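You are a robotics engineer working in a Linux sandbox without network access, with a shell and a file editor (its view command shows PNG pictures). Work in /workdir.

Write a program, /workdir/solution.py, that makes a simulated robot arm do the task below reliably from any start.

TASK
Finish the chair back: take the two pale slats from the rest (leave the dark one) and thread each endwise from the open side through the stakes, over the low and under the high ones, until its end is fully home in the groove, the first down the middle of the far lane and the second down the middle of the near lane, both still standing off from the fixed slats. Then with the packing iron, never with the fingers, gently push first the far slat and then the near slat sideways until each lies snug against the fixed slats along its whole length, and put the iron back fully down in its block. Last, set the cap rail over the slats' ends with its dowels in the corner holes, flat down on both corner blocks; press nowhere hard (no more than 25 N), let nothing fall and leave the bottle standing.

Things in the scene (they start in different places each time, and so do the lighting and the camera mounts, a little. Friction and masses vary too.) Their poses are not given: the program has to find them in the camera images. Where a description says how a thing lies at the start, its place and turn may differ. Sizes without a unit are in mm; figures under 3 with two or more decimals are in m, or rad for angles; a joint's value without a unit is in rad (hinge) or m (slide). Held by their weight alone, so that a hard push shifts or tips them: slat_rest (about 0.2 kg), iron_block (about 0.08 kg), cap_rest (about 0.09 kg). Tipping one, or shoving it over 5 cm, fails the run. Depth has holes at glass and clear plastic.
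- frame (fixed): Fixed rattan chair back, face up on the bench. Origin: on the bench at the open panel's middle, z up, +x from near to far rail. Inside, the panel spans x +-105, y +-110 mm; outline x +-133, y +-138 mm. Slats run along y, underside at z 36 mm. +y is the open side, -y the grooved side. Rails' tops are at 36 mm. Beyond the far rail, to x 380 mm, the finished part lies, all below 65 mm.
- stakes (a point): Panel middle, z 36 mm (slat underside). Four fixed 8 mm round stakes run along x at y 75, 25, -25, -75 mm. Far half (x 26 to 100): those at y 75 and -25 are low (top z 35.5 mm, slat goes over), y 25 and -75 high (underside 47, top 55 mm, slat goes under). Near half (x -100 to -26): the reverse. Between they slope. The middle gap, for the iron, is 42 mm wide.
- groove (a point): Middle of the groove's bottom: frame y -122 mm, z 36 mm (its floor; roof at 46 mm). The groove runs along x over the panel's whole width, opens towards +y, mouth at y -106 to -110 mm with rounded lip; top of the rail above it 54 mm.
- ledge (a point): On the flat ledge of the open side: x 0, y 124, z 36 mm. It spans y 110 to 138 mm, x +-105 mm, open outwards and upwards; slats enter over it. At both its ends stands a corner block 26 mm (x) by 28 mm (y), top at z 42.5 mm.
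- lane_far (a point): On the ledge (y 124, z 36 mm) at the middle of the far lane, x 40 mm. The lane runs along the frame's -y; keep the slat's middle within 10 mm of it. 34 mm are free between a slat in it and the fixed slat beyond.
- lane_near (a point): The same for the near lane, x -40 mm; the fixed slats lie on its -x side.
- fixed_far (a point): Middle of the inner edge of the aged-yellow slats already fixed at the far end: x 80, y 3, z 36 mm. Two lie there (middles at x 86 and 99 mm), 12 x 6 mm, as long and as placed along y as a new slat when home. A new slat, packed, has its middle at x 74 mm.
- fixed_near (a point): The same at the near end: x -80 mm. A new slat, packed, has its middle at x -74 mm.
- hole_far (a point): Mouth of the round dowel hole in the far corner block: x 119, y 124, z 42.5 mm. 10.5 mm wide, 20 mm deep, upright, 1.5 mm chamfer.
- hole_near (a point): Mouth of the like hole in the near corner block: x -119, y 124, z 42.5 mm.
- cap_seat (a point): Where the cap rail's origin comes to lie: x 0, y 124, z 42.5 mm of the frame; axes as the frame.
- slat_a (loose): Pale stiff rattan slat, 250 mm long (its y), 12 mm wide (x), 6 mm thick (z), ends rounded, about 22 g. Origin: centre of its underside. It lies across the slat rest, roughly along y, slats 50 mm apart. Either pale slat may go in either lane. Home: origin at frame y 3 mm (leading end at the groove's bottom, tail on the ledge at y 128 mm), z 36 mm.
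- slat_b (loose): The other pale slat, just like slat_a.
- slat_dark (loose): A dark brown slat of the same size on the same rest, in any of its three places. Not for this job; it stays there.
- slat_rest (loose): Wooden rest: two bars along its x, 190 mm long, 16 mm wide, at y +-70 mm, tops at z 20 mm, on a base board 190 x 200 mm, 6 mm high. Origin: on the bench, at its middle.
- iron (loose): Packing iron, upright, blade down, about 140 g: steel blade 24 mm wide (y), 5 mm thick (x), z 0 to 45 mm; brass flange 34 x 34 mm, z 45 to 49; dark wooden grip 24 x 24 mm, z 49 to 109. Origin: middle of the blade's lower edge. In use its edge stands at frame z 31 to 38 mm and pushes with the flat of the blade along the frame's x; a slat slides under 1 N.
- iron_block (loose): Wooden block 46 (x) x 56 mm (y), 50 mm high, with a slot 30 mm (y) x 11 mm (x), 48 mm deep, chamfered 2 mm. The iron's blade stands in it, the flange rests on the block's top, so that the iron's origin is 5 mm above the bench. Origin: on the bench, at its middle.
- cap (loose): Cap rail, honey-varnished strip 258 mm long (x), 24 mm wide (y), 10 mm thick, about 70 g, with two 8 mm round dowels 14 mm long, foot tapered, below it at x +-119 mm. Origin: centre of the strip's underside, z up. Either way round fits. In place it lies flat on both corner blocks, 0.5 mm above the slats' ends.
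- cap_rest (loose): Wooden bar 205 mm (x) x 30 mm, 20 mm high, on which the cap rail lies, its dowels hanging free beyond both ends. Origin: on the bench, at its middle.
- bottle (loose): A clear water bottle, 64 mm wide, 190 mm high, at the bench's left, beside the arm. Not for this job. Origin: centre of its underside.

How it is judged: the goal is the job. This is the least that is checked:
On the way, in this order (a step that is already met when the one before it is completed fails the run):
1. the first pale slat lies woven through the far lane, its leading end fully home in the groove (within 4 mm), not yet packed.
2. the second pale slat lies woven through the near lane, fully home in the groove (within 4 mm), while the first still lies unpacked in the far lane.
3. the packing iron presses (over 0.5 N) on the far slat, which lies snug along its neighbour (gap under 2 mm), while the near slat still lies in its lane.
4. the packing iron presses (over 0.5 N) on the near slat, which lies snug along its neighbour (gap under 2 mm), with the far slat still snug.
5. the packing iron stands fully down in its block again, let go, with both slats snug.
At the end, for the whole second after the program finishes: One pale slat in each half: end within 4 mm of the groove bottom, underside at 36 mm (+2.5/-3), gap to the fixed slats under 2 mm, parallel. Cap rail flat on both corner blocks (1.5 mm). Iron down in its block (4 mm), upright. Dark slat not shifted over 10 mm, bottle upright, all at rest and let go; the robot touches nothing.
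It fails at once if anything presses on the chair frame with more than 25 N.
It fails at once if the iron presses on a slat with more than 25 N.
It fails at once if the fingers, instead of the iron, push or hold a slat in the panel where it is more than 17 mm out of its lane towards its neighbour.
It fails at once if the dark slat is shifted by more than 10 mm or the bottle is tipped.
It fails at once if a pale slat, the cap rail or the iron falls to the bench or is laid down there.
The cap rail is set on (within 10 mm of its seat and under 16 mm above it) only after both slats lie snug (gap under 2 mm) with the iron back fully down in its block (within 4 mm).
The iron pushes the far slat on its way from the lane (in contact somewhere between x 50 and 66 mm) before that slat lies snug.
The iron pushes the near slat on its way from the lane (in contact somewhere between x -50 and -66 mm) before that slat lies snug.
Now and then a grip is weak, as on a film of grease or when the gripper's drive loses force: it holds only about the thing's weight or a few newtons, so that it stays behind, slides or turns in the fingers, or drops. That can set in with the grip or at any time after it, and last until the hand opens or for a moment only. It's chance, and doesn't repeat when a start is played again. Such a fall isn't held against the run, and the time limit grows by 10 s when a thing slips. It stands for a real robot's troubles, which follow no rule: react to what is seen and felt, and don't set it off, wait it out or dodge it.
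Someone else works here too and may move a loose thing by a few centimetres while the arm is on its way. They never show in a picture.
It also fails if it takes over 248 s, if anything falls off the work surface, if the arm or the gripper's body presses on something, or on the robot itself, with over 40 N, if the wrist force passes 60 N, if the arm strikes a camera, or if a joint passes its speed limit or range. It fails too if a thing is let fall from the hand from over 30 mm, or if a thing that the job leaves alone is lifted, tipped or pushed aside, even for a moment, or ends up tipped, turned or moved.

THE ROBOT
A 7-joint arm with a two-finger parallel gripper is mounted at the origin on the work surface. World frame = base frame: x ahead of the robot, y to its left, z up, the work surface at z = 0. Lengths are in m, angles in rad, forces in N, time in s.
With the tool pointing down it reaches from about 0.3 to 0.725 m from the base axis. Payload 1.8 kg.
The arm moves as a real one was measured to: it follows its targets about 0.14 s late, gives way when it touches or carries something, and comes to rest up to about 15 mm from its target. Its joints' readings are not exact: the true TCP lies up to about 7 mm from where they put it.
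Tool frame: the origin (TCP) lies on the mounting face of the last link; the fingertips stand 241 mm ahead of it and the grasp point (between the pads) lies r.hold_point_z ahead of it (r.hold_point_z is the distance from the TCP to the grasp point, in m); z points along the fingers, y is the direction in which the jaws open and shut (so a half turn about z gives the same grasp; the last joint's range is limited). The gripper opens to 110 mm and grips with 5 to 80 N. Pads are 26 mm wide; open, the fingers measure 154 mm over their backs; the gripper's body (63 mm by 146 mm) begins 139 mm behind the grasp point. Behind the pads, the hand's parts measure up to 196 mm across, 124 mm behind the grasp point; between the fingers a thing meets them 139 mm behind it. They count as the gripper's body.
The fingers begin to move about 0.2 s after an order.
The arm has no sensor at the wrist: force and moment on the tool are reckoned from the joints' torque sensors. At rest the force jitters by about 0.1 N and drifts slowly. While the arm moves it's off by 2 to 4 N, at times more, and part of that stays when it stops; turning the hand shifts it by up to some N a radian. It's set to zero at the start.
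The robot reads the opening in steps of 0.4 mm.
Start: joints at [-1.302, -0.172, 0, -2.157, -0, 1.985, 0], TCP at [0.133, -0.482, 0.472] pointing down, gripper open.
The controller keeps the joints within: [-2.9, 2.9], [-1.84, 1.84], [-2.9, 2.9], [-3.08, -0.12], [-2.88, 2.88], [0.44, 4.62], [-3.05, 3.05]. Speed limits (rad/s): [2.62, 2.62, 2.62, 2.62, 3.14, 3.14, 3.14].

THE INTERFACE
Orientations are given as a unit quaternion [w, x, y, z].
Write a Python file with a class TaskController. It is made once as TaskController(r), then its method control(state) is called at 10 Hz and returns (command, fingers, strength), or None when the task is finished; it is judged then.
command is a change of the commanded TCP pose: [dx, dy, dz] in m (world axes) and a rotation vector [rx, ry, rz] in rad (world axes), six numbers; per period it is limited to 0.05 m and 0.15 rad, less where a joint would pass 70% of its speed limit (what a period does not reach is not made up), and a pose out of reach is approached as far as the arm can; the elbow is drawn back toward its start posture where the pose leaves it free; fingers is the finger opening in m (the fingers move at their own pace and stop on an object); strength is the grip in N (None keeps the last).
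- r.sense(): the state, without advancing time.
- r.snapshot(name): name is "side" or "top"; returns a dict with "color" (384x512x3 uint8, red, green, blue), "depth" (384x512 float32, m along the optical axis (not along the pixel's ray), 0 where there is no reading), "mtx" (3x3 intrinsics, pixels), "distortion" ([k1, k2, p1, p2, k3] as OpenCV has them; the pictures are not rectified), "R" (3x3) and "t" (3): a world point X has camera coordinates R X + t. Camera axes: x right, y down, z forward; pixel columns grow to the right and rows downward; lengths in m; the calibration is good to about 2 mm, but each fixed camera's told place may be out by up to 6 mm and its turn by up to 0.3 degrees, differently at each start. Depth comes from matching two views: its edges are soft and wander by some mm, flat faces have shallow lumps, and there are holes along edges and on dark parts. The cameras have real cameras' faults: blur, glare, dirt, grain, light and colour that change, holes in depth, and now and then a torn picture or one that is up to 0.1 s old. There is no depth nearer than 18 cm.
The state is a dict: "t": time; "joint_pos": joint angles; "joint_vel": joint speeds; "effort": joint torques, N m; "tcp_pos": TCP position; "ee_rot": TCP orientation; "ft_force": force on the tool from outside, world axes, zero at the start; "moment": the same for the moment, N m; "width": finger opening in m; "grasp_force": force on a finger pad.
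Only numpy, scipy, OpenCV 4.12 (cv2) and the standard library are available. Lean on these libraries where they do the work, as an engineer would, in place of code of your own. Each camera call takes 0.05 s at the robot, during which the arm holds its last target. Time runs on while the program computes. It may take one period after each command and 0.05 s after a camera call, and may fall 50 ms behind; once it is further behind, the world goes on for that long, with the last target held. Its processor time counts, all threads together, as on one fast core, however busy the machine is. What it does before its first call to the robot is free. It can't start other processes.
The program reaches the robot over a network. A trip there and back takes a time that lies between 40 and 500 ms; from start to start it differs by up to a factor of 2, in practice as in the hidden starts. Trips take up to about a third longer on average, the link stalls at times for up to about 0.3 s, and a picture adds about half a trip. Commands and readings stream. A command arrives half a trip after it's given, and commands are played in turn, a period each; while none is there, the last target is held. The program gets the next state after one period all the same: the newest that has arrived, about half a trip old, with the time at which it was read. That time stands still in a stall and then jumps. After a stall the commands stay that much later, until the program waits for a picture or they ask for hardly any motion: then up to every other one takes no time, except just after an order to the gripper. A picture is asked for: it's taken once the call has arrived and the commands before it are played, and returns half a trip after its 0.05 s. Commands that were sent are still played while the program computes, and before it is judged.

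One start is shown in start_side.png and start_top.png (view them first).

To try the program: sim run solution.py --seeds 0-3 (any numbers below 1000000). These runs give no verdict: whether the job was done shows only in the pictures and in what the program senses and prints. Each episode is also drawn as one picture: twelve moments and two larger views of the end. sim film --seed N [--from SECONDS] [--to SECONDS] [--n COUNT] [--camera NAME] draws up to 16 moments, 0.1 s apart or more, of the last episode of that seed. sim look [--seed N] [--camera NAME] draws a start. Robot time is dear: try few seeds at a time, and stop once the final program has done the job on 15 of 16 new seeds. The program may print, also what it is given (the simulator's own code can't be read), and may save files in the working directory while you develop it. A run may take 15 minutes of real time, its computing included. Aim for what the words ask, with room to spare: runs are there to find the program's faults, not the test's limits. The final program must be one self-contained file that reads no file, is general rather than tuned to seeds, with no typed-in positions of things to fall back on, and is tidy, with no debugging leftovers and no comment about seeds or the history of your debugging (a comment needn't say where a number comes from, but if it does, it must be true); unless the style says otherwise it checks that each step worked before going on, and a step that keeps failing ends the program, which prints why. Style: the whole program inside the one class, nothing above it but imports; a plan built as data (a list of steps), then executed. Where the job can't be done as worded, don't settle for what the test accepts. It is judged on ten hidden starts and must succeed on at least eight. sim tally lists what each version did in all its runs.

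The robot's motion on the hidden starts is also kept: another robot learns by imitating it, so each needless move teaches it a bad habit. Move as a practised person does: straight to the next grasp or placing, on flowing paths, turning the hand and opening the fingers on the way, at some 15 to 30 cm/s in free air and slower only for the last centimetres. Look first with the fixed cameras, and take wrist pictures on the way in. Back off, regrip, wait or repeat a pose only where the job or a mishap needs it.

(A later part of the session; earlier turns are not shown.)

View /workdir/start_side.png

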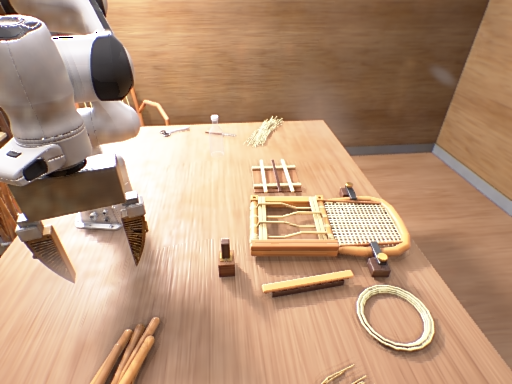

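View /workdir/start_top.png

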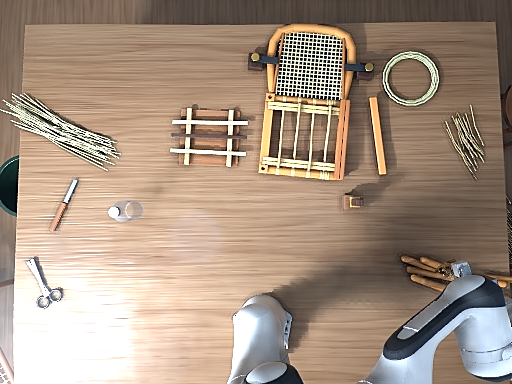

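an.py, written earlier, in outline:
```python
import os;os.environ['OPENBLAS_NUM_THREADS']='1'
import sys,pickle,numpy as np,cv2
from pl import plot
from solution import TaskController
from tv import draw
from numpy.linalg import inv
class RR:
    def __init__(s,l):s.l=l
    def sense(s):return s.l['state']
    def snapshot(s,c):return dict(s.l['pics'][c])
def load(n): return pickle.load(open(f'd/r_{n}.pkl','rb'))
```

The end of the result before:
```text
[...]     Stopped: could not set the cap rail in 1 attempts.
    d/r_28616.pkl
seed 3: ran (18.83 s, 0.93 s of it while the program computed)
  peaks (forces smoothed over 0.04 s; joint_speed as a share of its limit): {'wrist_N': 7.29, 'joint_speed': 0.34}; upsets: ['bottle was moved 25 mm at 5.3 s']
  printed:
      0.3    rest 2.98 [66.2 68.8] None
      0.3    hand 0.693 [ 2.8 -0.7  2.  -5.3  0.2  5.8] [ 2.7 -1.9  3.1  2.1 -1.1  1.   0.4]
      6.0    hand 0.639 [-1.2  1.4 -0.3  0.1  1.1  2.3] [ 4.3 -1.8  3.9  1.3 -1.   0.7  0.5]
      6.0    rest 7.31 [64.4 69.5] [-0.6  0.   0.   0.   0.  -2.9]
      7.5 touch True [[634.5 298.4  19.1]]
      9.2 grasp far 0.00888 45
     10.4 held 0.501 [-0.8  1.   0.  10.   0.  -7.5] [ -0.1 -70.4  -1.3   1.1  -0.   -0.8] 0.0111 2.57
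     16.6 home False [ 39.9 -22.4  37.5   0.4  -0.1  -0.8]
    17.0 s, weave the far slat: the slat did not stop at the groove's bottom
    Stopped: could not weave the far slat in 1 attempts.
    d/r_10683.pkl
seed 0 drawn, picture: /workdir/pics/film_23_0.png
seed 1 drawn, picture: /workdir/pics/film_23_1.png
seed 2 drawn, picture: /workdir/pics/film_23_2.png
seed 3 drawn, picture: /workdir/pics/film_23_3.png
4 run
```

```bash
cd /workdir; cat > sh.py <<'E'
from an import *
ims=[]
for a in sys.argv[1:]:
    n,i=a.split(':');L,looks,T,je=load(n);l=looks[int(i)]
    c=restore(l);N=[n for n in ('hand','far','near','iron','cap')+(('block',) if c.held=='iron' else ()) if n in c.T or n=='hand'];at=c.tips()[:3,3]
    ims.append(np.hstack([draw(c,'top',N,3,(160,150),at+(0,-.08,-.03)),draw(c,'side',N,5,(96,100),at+(0,-.03,.0))]))
ims+=[ims[0]*0]*(len(ims)%2)
cv2.imwrite('a.png',np.vstack([np.hstack(ims[i:i+2]) for i in range(0,len(ims),2)]))
E
python3 an.py 28616; python3 sh.py 2678:-1 10683:-2 10683:-1 13408:-2 13408:-1 28616:-3 28616:-2 28616:-1; python3 -c "
from an import *
for n in (2678,10683):
  for l in load(n)[0]:
    s=l['st']
    if 8.8<s['t']<13: print('%.1f %.1f %.1f z%.1f'%(s['t'],s['width']*1e3,s['grasp_force'],l['tips'][2,3]*1e3),end=' | ')
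  print()
"
```

View /workdir/a.png

View /workdir/p.png

```text
8.8 35.9 0.0 z21.0 | 8.9 35.9 0.0 z21.1 | 9.0 35.9 0.0 z21.2 | 9.1 35.5 0.0 z21.3 | 9.2 9.6 14.1 z21.3 | 9.3 8.5 45.0 z21.3 | 9.4 8.5 45.0 z21.3 | 9.5 8.5 45.0 z21.7 | 9.6 8.5 45.0 z24.2 | 9.7 6.7 25.2 z29.9 | 9.8 11.5 1.9 z37.9 | 9.9 5.2 37.1 z45.5 | 10.0 1.9 45.0 z50.4 | 10.1 1.9 45.0 z52.1 | 11.0 1.9 45.0 z52.0 | 
8.8 35.9 0.0 z21.0 | 8.9 35.9 0.0 z21.1 | 9.1 35.5 0.0 z21.1 | 9.2 9.6 14.8 z21.2 | 9.2 8.9 45.0 z21.2 | 9.3 8.9 45.0 z21.2 | 9.4 8.9 45.0 z21.6 | 9.6 8.9 45.0 z24.0 | 9.7 8.9 45.0 z29.7 | 9.8 8.9 45.0 z37.6 | 9.8 8.9 45.0 z45.2 | 9.9 8.9 45.0 z50.3 | 10.1 8.9 45.0 z52.2 | 10.5 11.1 2.6 z52.2 | 10.6 11.1 2.6 z52.2 | 10.7 11.1 2.6 z52.2 | 10.8 10.7 2.6 z52.2 | 10.9 10.7 2.6 z52.2 | 11.0 10.7 2.6 z51.8 | 11.1 10.7 2.6 z50.5 | 11.2 10.7 2.6 z48.4 | 11.3 10.7 2.6 z46.1 | 11.4 10.7 2.6 z44.2 | 11.5 10.7 2.6 z43.1 | 11.6 10.7 2.6 z42.7 | 11.7 10.7 2.6 z42.7 | 11.8 10.7 2.6 z42.7 | 11.9 10.7 2.6 z42.4 | 12.0 10.4 2.4 z41.8 | 12.1 1.5 0.0 z41.1 | 12.2 0.4 0.0 z40.5 | 12.3 0.4 0.0 z40.2 | 12.4 0.4 0.0 z40.0 | 12.5 0.4 0.0 z39.9 | 12.6 0.4 0.0 z39.9 | 12.7 0.4 0.0 z39.9 | 12.8 0.4 0.0 z39.9 | 12.9 0.4 0.0 z39.9 |
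```

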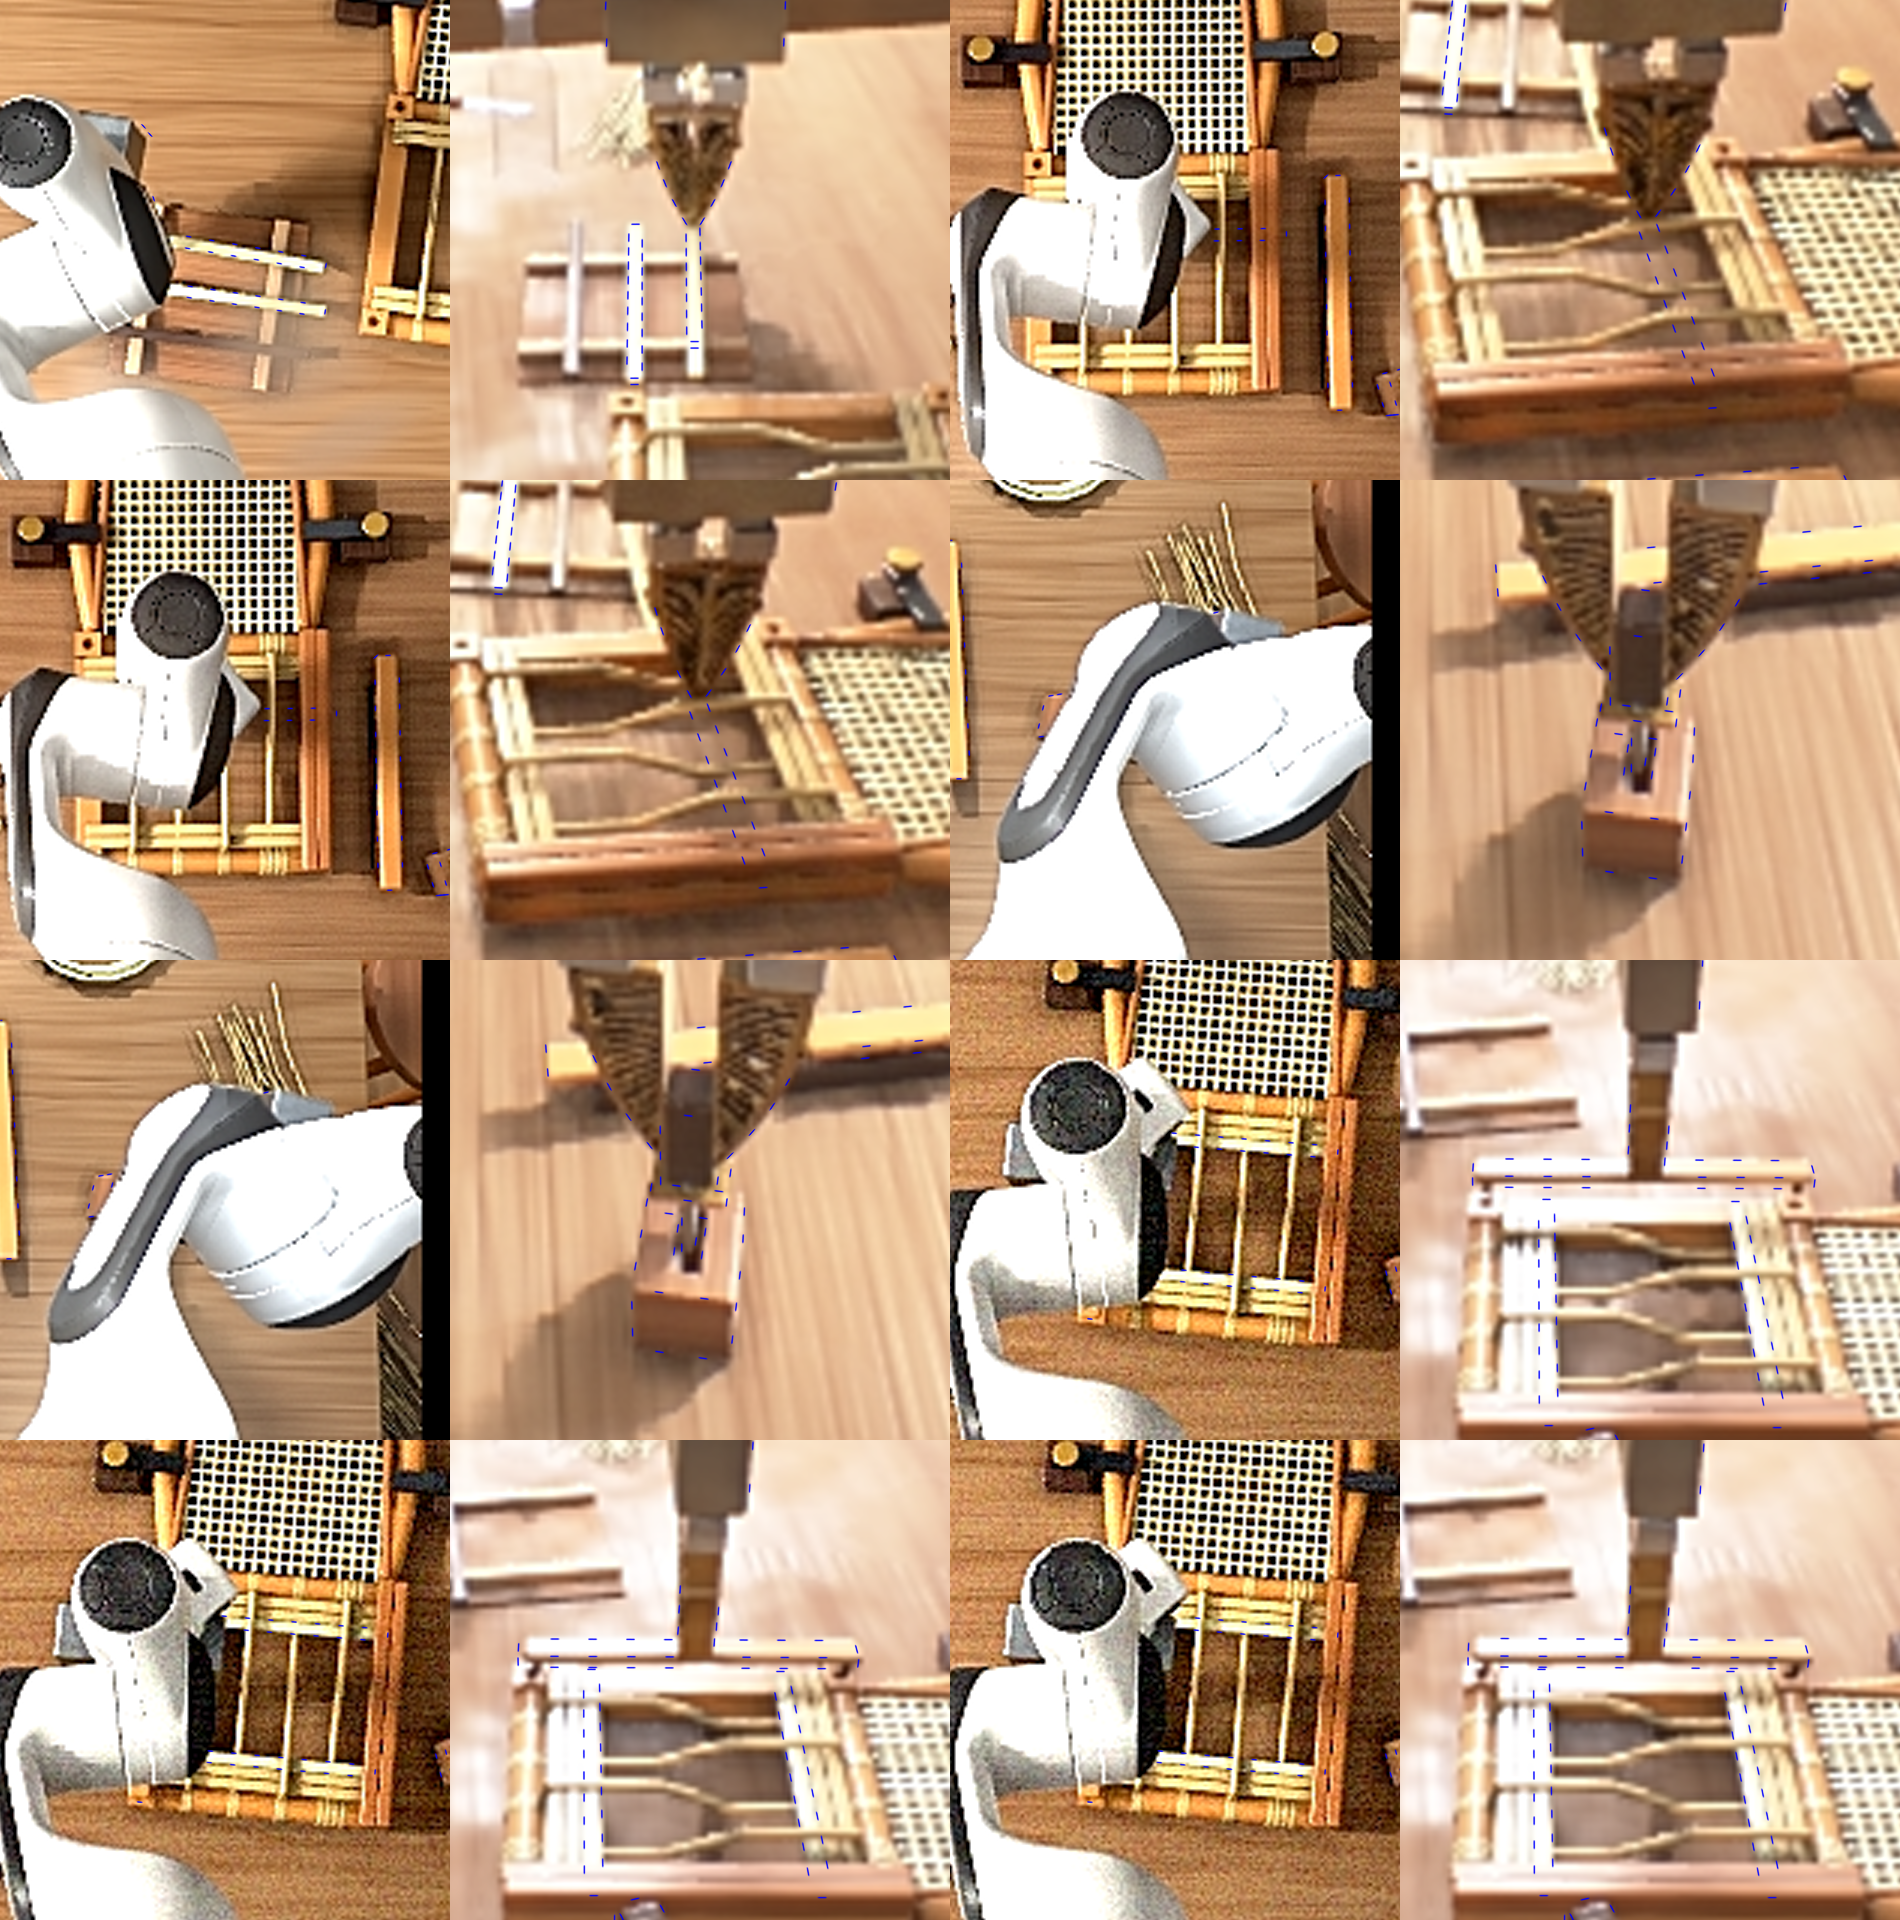

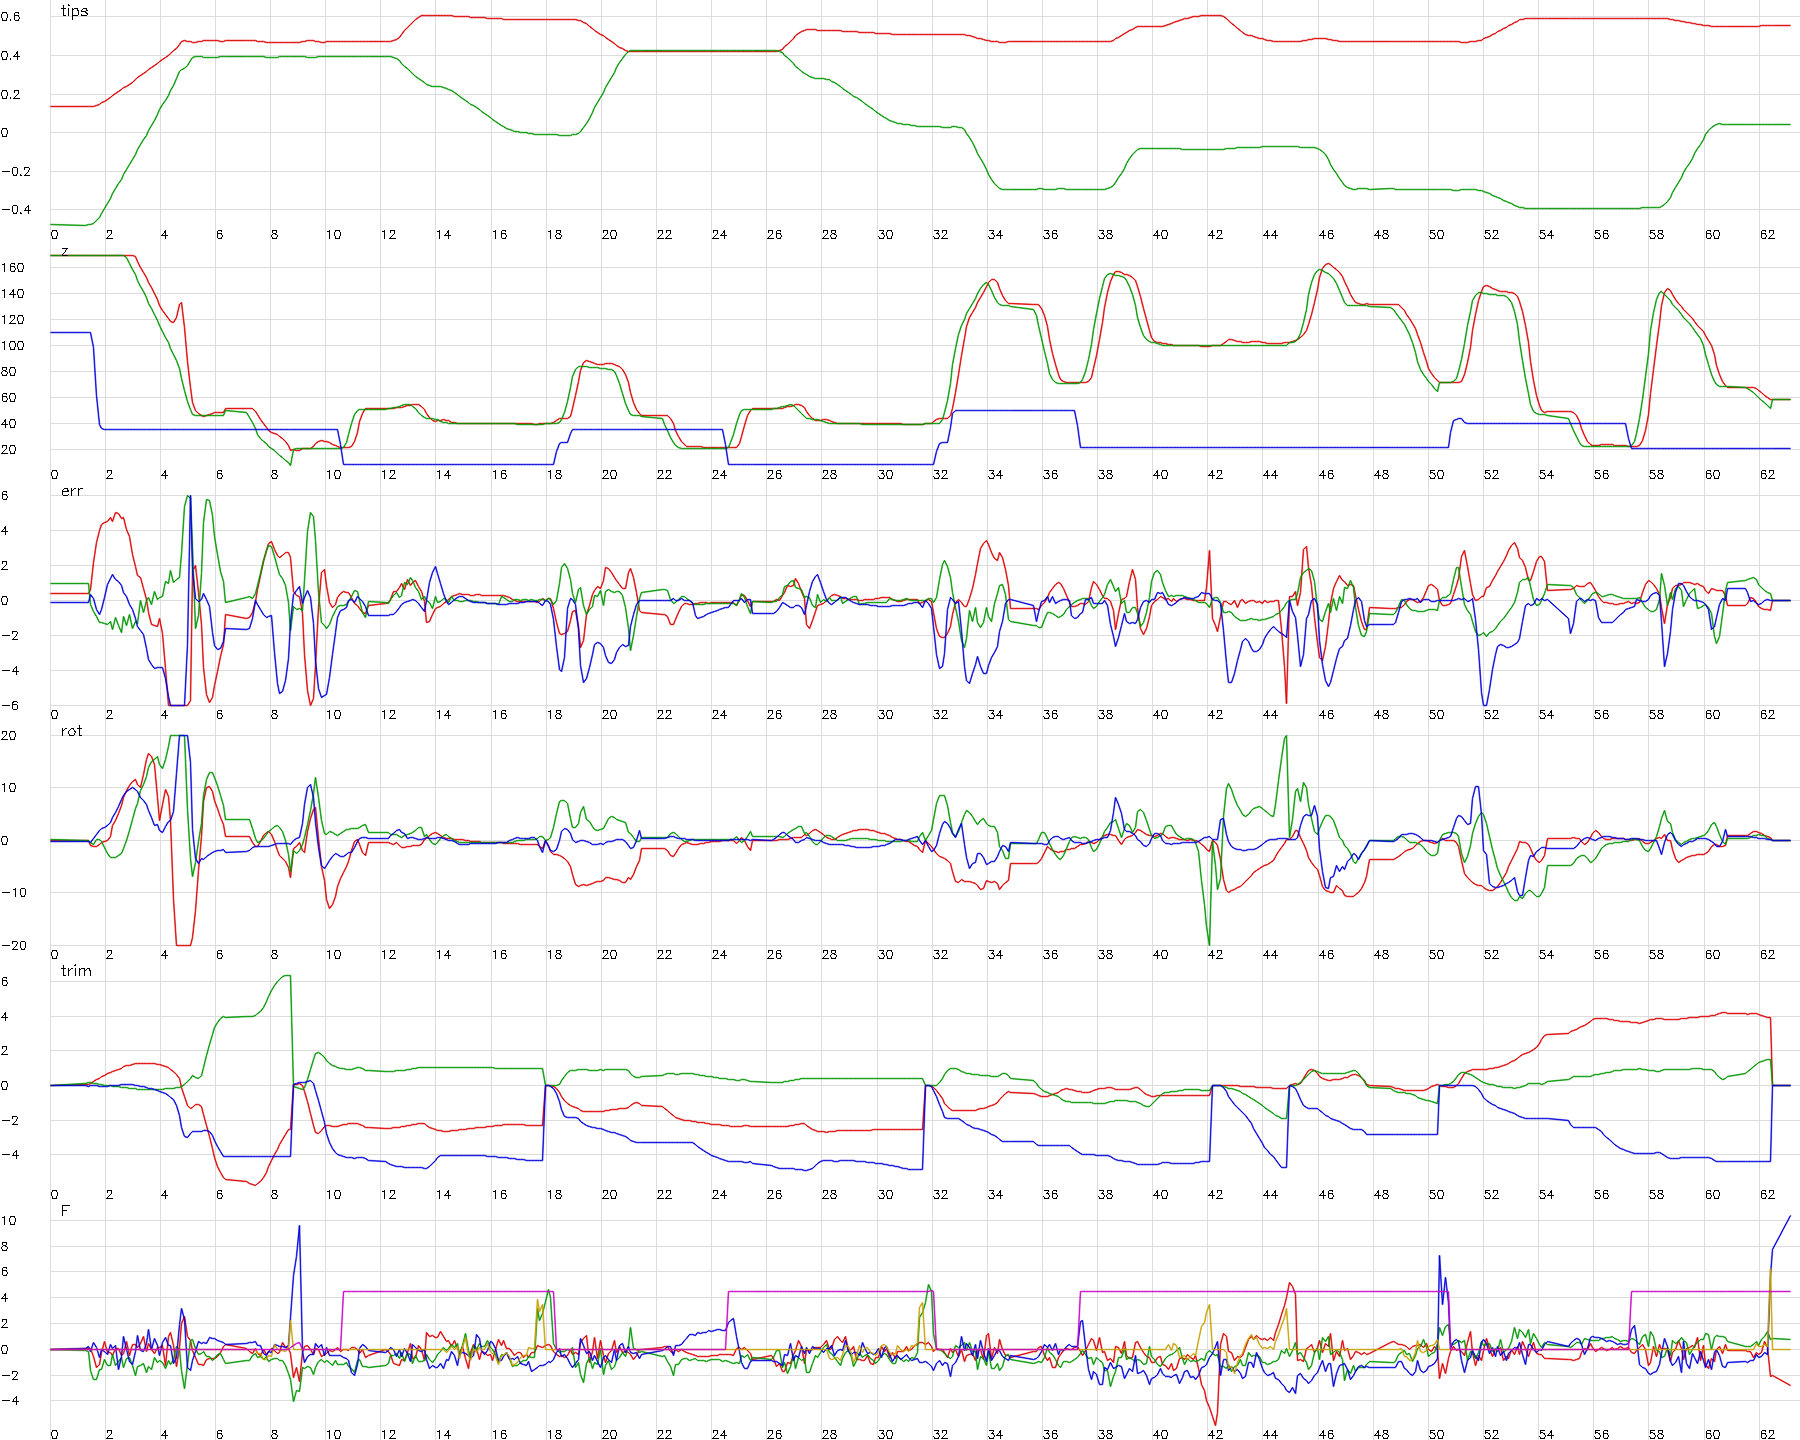

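```bash
cd /workdir; python3 -c "
from an import *
np.set_printoptions(precision=3)
L=load(28616)[0]
for a,l in zip(L,L[1:]):
    s=l['st']
    if 1.5<s['t']<6.5: print('%.2f'%s['t'],s['joint_pos'],l['model'],l['target'][[0,2]],TaskController.between(a['cmd'],l['cmd']))
"
```

```text
1.58 [-1.301 -0.194  0.005 -2.183  0.001  1.988  0.008] [-1.266 -0.301  0.035 -2.311  0.012  2.011  0.076] [-1.254  0.058] [ 0.008  0.024 -0.006 -0.002  0.    -0.007]
1.68 [-1.297 -0.227  0.014 -2.221  0.004  1.994  0.023] [-1.247 -0.36   0.055 -2.377  0.023  2.019  0.114] [-1.234  0.08 ] [ 0.009  0.024 -0.005 -0.001 -0.    -0.007]
1.78 [-1.288 -0.273  0.028 -2.275  0.009  2.002  0.048] [-1.226 -0.42   0.077 -2.441  0.036  2.023  0.153] [-1.211  0.104] [ 0.009  0.024 -0.005 -0.001 -0.001 -0.007]
1.88 [-1.274 -0.328  0.046 -2.339  0.017  2.011  0.08 ] [-1.202 -0.479  0.101 -2.501  0.053  2.025  0.195] [-1.184  0.129] [ 0.009  0.025 -0.004 -0.002 -0.001 -0.006]
1.98 [-1.256 -0.388  0.069 -2.406  0.029  2.019  0.118] [-1.174 -0.537  0.126 -2.557  0.073  2.024  0.238] [-1.153  0.156] [ 0.009  0.026 -0.004  0.01   0.005 -0.006]
2.08 [-1.235 -0.448  0.093 -2.47   0.044  2.023  0.159] [-1.143 -0.592  0.153 -2.607  0.097  2.02   0.283] [-1.118  0.185] [ 0.009  0.024 -0.004 -0.002 -0.001 -0.006]
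2.18 [-1.211 -0.508  0.118 -2.53   0.062  2.025  0.201] [-1.109 -0.646  0.181 -2.653  0.123  2.014  0.331] [-1.079  0.215] [ 0.01   0.024 -0.004 -0.001 -0.002 -0.006]
2.28 [-1.183 -0.566  0.143 -2.584  0.082  2.024  0.244] [-1.07  -0.696  0.212 -2.694  0.152  2.007  0.382] [-1.036  0.248] [ 0.01   0.024 -0.004 -0.001 -0.002 -0.006]
2.38 [-1.151 -0.623  0.169 -2.634  0.106  2.019  0.29 ] [-1.027 -0.742  0.244 -2.73   0.183  1.999  0.436] [-0.989  0.283] [ 0.01   0.024 -0.004 -0.    -0.002 -0.006]
2.48 [-1.115 -0.677  0.196 -2.678  0.132  2.011  0.338] [-0.981 -0.782  0.279 -2.76   0.217  1.991  0.494] [-0.939  0.32 ] [ 0.01   0.024 -0.004  0.001 -0.002 -0.005]
2.58 [-1.073 -0.728  0.225 -2.717  0.16   2.003  0.391] [-0.932 -0.816  0.315 -2.784  0.253  1.984  0.555] [-0.886  0.359] [ 0.01   0.024 -0.004  0.002 -0.001 -0.005]
2.68 [-1.027 -0.774  0.255 -2.751  0.19   1.995  0.447] [-0.881 -0.842  0.354 -2.802  0.289  1.98   0.619] [-0.832  0.4  ] [ 0.011  0.025 -0.004  0.002 -0.001 -0.005]
2.78 [-0.978 -0.815  0.287 -2.78   0.222  1.986  0.507] [-0.828 -0.859  0.394 -2.814  0.326  1.978  0.685] [-0.778  0.442] [ 0.011  0.025 -0.004  0.003  0.    -0.005]
2.88 [-0.926 -0.849  0.322 -2.803  0.257  1.98   0.57 ] [-0.778 -0.867  0.437 -2.82   0.364  1.981  0.753] [-0.727  0.489] [ 0.012  0.024 -0.005 -0.004 -0.01  -0.005]
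2.98 [-0.873 -0.875  0.361 -2.82   0.295  1.975  0.635] [-0.732 -0.867  0.485 -2.819  0.403  1.986  0.82 ] [-0.689  0.538] [ 0.022  0.025 -0.004  0.028  0.019  0.002]
3.08 [-0.821 -0.892  0.402 -2.83   0.333  1.974  0.701] [-0.688 -0.856  0.532 -2.812  0.438  1.997  0.889] [-0.647  0.584] [ 0.012  0.027 -0.005  0.007  0.004 -0.004]
3.18 [-0.771 -0.899  0.447 -2.833  0.373  1.974  0.769] [-0.646 -0.835  0.578 -2.799  0.469  2.012  0.959] [-0.609  0.63 ] [ 0.011  0.027 -0.005  0.005  0.003 -0.005]
3.28 [-0.725 -0.898  0.496 -2.832  0.414  1.981  0.835] [-0.61  -0.805  0.625 -2.78   0.494  2.032  1.029] [-0.577  0.676] [ 0.011  0.027 -0.005  0.005  0.003 -0.005]
3.38 [-0.682 -0.889  0.545 -2.824  0.45   1.992  0.903] [-0.579 -0.767  0.672 -2.756  0.514  2.056  1.1  ] [-0.553  0.723] [ 0.011  0.027 -0.005  0.005  0.003 -0.006]
3.48 [-0.638 -0.867  0.59  -2.809  0.477  2.009  0.976] [-0.555 -0.722  0.719 -2.726  0.526  2.083  1.172] [-0.536  0.77 ] [ 0.011  0.026 -0.005  0.005  0.002 -0.006]
3.58 [-0.595 -0.832  0.631 -2.788  0.495  2.033  1.053] [-0.538 -0.67   0.767 -2.691  0.53   2.112  1.245] [-0.526  0.818] [ 0.01   0.026 -0.004  0.005  0.002 -0.006]
3.68 [-0.555 -0.786  0.67  -2.762  0.505  2.061  1.131] [-0.535 -0.615  0.822 -2.651  0.529  2.14   1.315] [-0.534  0.877] [ 0.011  0.025 -0.004 -0.019  0.003  0.003]
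3.78 [-0.521 -0.731  0.708 -2.731  0.508  2.093  1.209] [-0.535 -0.553  0.875 -2.608  0.514  2.171  1.392] [-0.543  0.931] [ 0.011  0.025 -0.004  0.007  0.    -0.008]
3.88 [-0.495 -0.67   0.746 -2.695  0.508  2.127  1.287] [-0.536 -0.48   0.925 -2.561  0.479  2.206  1.478] [-0.572  0.992] [ 0.014  0.022 -0.004  0.007  0.001 -0.012]
3.98 [-0.481 -0.604  0.789 -2.654  0.499  2.16   1.363] [-0.55  -0.402  0.984 -2.51   0.43   2.238  1.57 ] [-0.598  1.058] [ 0.01   0.026 -0.003  0.009 -0.001 -0.007]
4.08 [-0.475 -0.535  0.834 -2.608  0.47   2.192  1.446] [-0.577 -0.314  1.051 -2.456  0.36   2.27   1.672] [-0.637  1.136] [ 0.011  0.025 -0.002  0.013 -0.002 -0.008]
4.18 [-0.475 -0.458  0.877 -2.559  0.424  2.225  1.535] [-0.619 -0.21   1.133 -2.398  0.257  2.298  1.794] [-0.695  1.233] [ 0.011  0.024  0.001  0.022 -0.003 -0.011]
4.28 [-0.475 -0.374  0.916 -2.506  0.363  2.257  1.631] [-0.684 -0.069  1.237 -2.337  0.092  2.321  1.958] [-0.782  1.363] [ 0.014  0.021  0.007  0.045 -0.011 -0.02 ]
4.38 [-0.475 -0.29   0.95  -2.455  0.294  2.283  1.726] [-0.747  0.183  1.35  -2.263 -0.245  2.312  2.239] [-0.84   1.485] [ 0.029  0.003  0.012  0.096 -0.025 -0.082]
4.48 [-0.466 -0.186  0.979 -2.391  0.202  2.31   1.843] [-0.686  0.372  1.345 -2.164 -0.446  2.234  2.411] [-0.62   1.339] [ 0.003  0.032 -0.037 -0.107  0.089  0.026]
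4.58 [-0.439 -0.089  0.984 -2.327  0.134  2.334  1.94 ] [-0.505  0.513  1.229 -2.075 -0.592  2.172  2.532] [-0.326  1.117] [-0.01   0.027 -0.04  -0.082  0.014  0.036]
4.68 [-0.405 -0.002  0.968 -2.26   0.104  2.371  2.017] [-0.416  0.583  1.186 -2.001 -0.648  2.135  2.58 ] [-0.333  1.146] [ 0.003  0.03   0.01  -0.035 -0.048  0.026]
4.78 [-0.355  0.093  0.933 -2.182 -0.01   2.346  2.122] [-0.34   0.627  1.139 -1.948 -0.677  2.122  2.606] [-0.274  1.095] [ 0.001  0.01  -0.006 -0.009 -0.013  0.003]
4.88 [-0.267  0.205  0.876 -2.116 -0.159  2.305  2.242] [-0.288  0.651  1.099 -1.919 -0.691  2.125  2.618] [-0.243  1.058] [-0.001  0.004 -0.006  0.008 -0.015  0.003]
4.98 [-0.157  0.312  0.811 -2.059 -0.271  2.289  2.329] [-0.254  0.657  1.064 -1.91  -0.691  2.139  2.62 ] [-0.218  1.026] [-0.001  0.001 -0.005 -0.003 -0.005  0.002]
5.08 [-0.058  0.39   0.756 -2.005 -0.328  2.284  2.384] [-0.235  0.659  1.042 -1.909 -0.689  2.152  2.619] [-0.206  1.01 ] [-0.001  0.001 -0.002  0.011  0.024  0.003]
5.18 [ 0.013  0.433  0.712 -1.969 -0.349  2.285  2.409] [-0.224  0.658  1.028 -1.91  -0.688  2.159  2.618] [-0.204  0.995] [-0.005 -0.005  0.003 -0.018 -0.019  0.016]
5.28 [ 0.059  0.446  0.675 -1.954 -0.352  2.289  2.414] [-0.212  0.649  1.012 -1.911 -0.676  2.167  2.612] [-0.19   0.973] [-0.002 -0.002 -0.    -0.003 -0.004 -0.001]
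5.38 [ 0.084  0.446  0.65  -1.95  -0.352  2.29   2.414] [-0.198  0.635  0.993 -1.912 -0.657  2.175  2.602] [-0.173  0.95 ] [-0.    -0.     0.     0.001  0.    -0.001]
5.48 [ 0.099  0.445  0.631 -1.949 -0.352  2.291  2.413] [-0.181  0.62   0.972 -1.914 -0.636  2.185  2.59 ] [-0.155  0.927] [-0.     0.     0.     0.002  0.001 -0.   ]
5.58 [ 0.116  0.441  0.61  -1.949 -0.351  2.293  2.41 ] [-0.164  0.606  0.951 -1.916 -0.614  2.194  2.578] [-0.136  0.905] [-0.     0.     0.     0.003  0.002 -0.   ]
5.68 [ 0.135  0.434  0.588 -1.949 -0.341  2.295  2.403] [-0.146  0.592  0.929 -1.918 -0.591  2.203  2.566] [-0.117  0.883] [-0.     0.     0.     0.003  0.002 -0.   ]
5.78 [ 0.155  0.428  0.566 -1.949 -0.328  2.297  2.395] [-0.127  0.578  0.906 -1.92  -0.568  2.212  2.553] [-0.098  0.86 ] [-0.     0.    -0.     0.002  0.002 -0.   ]
5.88 [ 0.175  0.421  0.546 -1.949 -0.313  2.298  2.387] [-0.108  0.565  0.883 -1.922 -0.546  2.22   2.54 ] [-0.078  0.837] [-0.     0.    -0.     0.002  0.002 -0.   ]
5.98 [ 0.194  0.416  0.527 -1.949 -0.297  2.3    2.378] [-0.089  0.553  0.86  -1.924 -0.524  2.228  2.528] [-0.058  0.814] [-0.     0.    -0.     0.002  0.002 -0.   ]
6.08 [ 0.211  0.412  0.51  -1.949 -0.284  2.302  2.371] [-0.069  0.542  0.837 -1.926 -0.503  2.236  2.516] [-0.038  0.791] [-0.     0.    -0.     0.002  0.002 -0.   ]
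6.18 [ 0.23   0.408  0.49  -1.949 -0.269  2.304  2.362] [-0.049  0.531  0.813 -1.928 -0.483  2.243  2.504] [-0.018  0.768] [-0.     0.    -0.     0.001  0.001 -0.   ]
6.28 [ 0.246  0.405  0.472 -1.95  -0.256  2.306  2.355] [-0.03   0.521  0.79  -1.929 -0.464  2.249  2.492] [0.002 0.745] [-0.     0.    -0.     0.001  0.001 -0.   ]
6.38 [ 0.262  0.403  0.455 -1.951 -0.244  2.308  2.347] [-0.009  0.511  0.766 -1.931 -0.445  2.255  2.481] [0.024 0.72 ] [ 0.    -0.    -0.002  0.001  0.003 -0.001]
```

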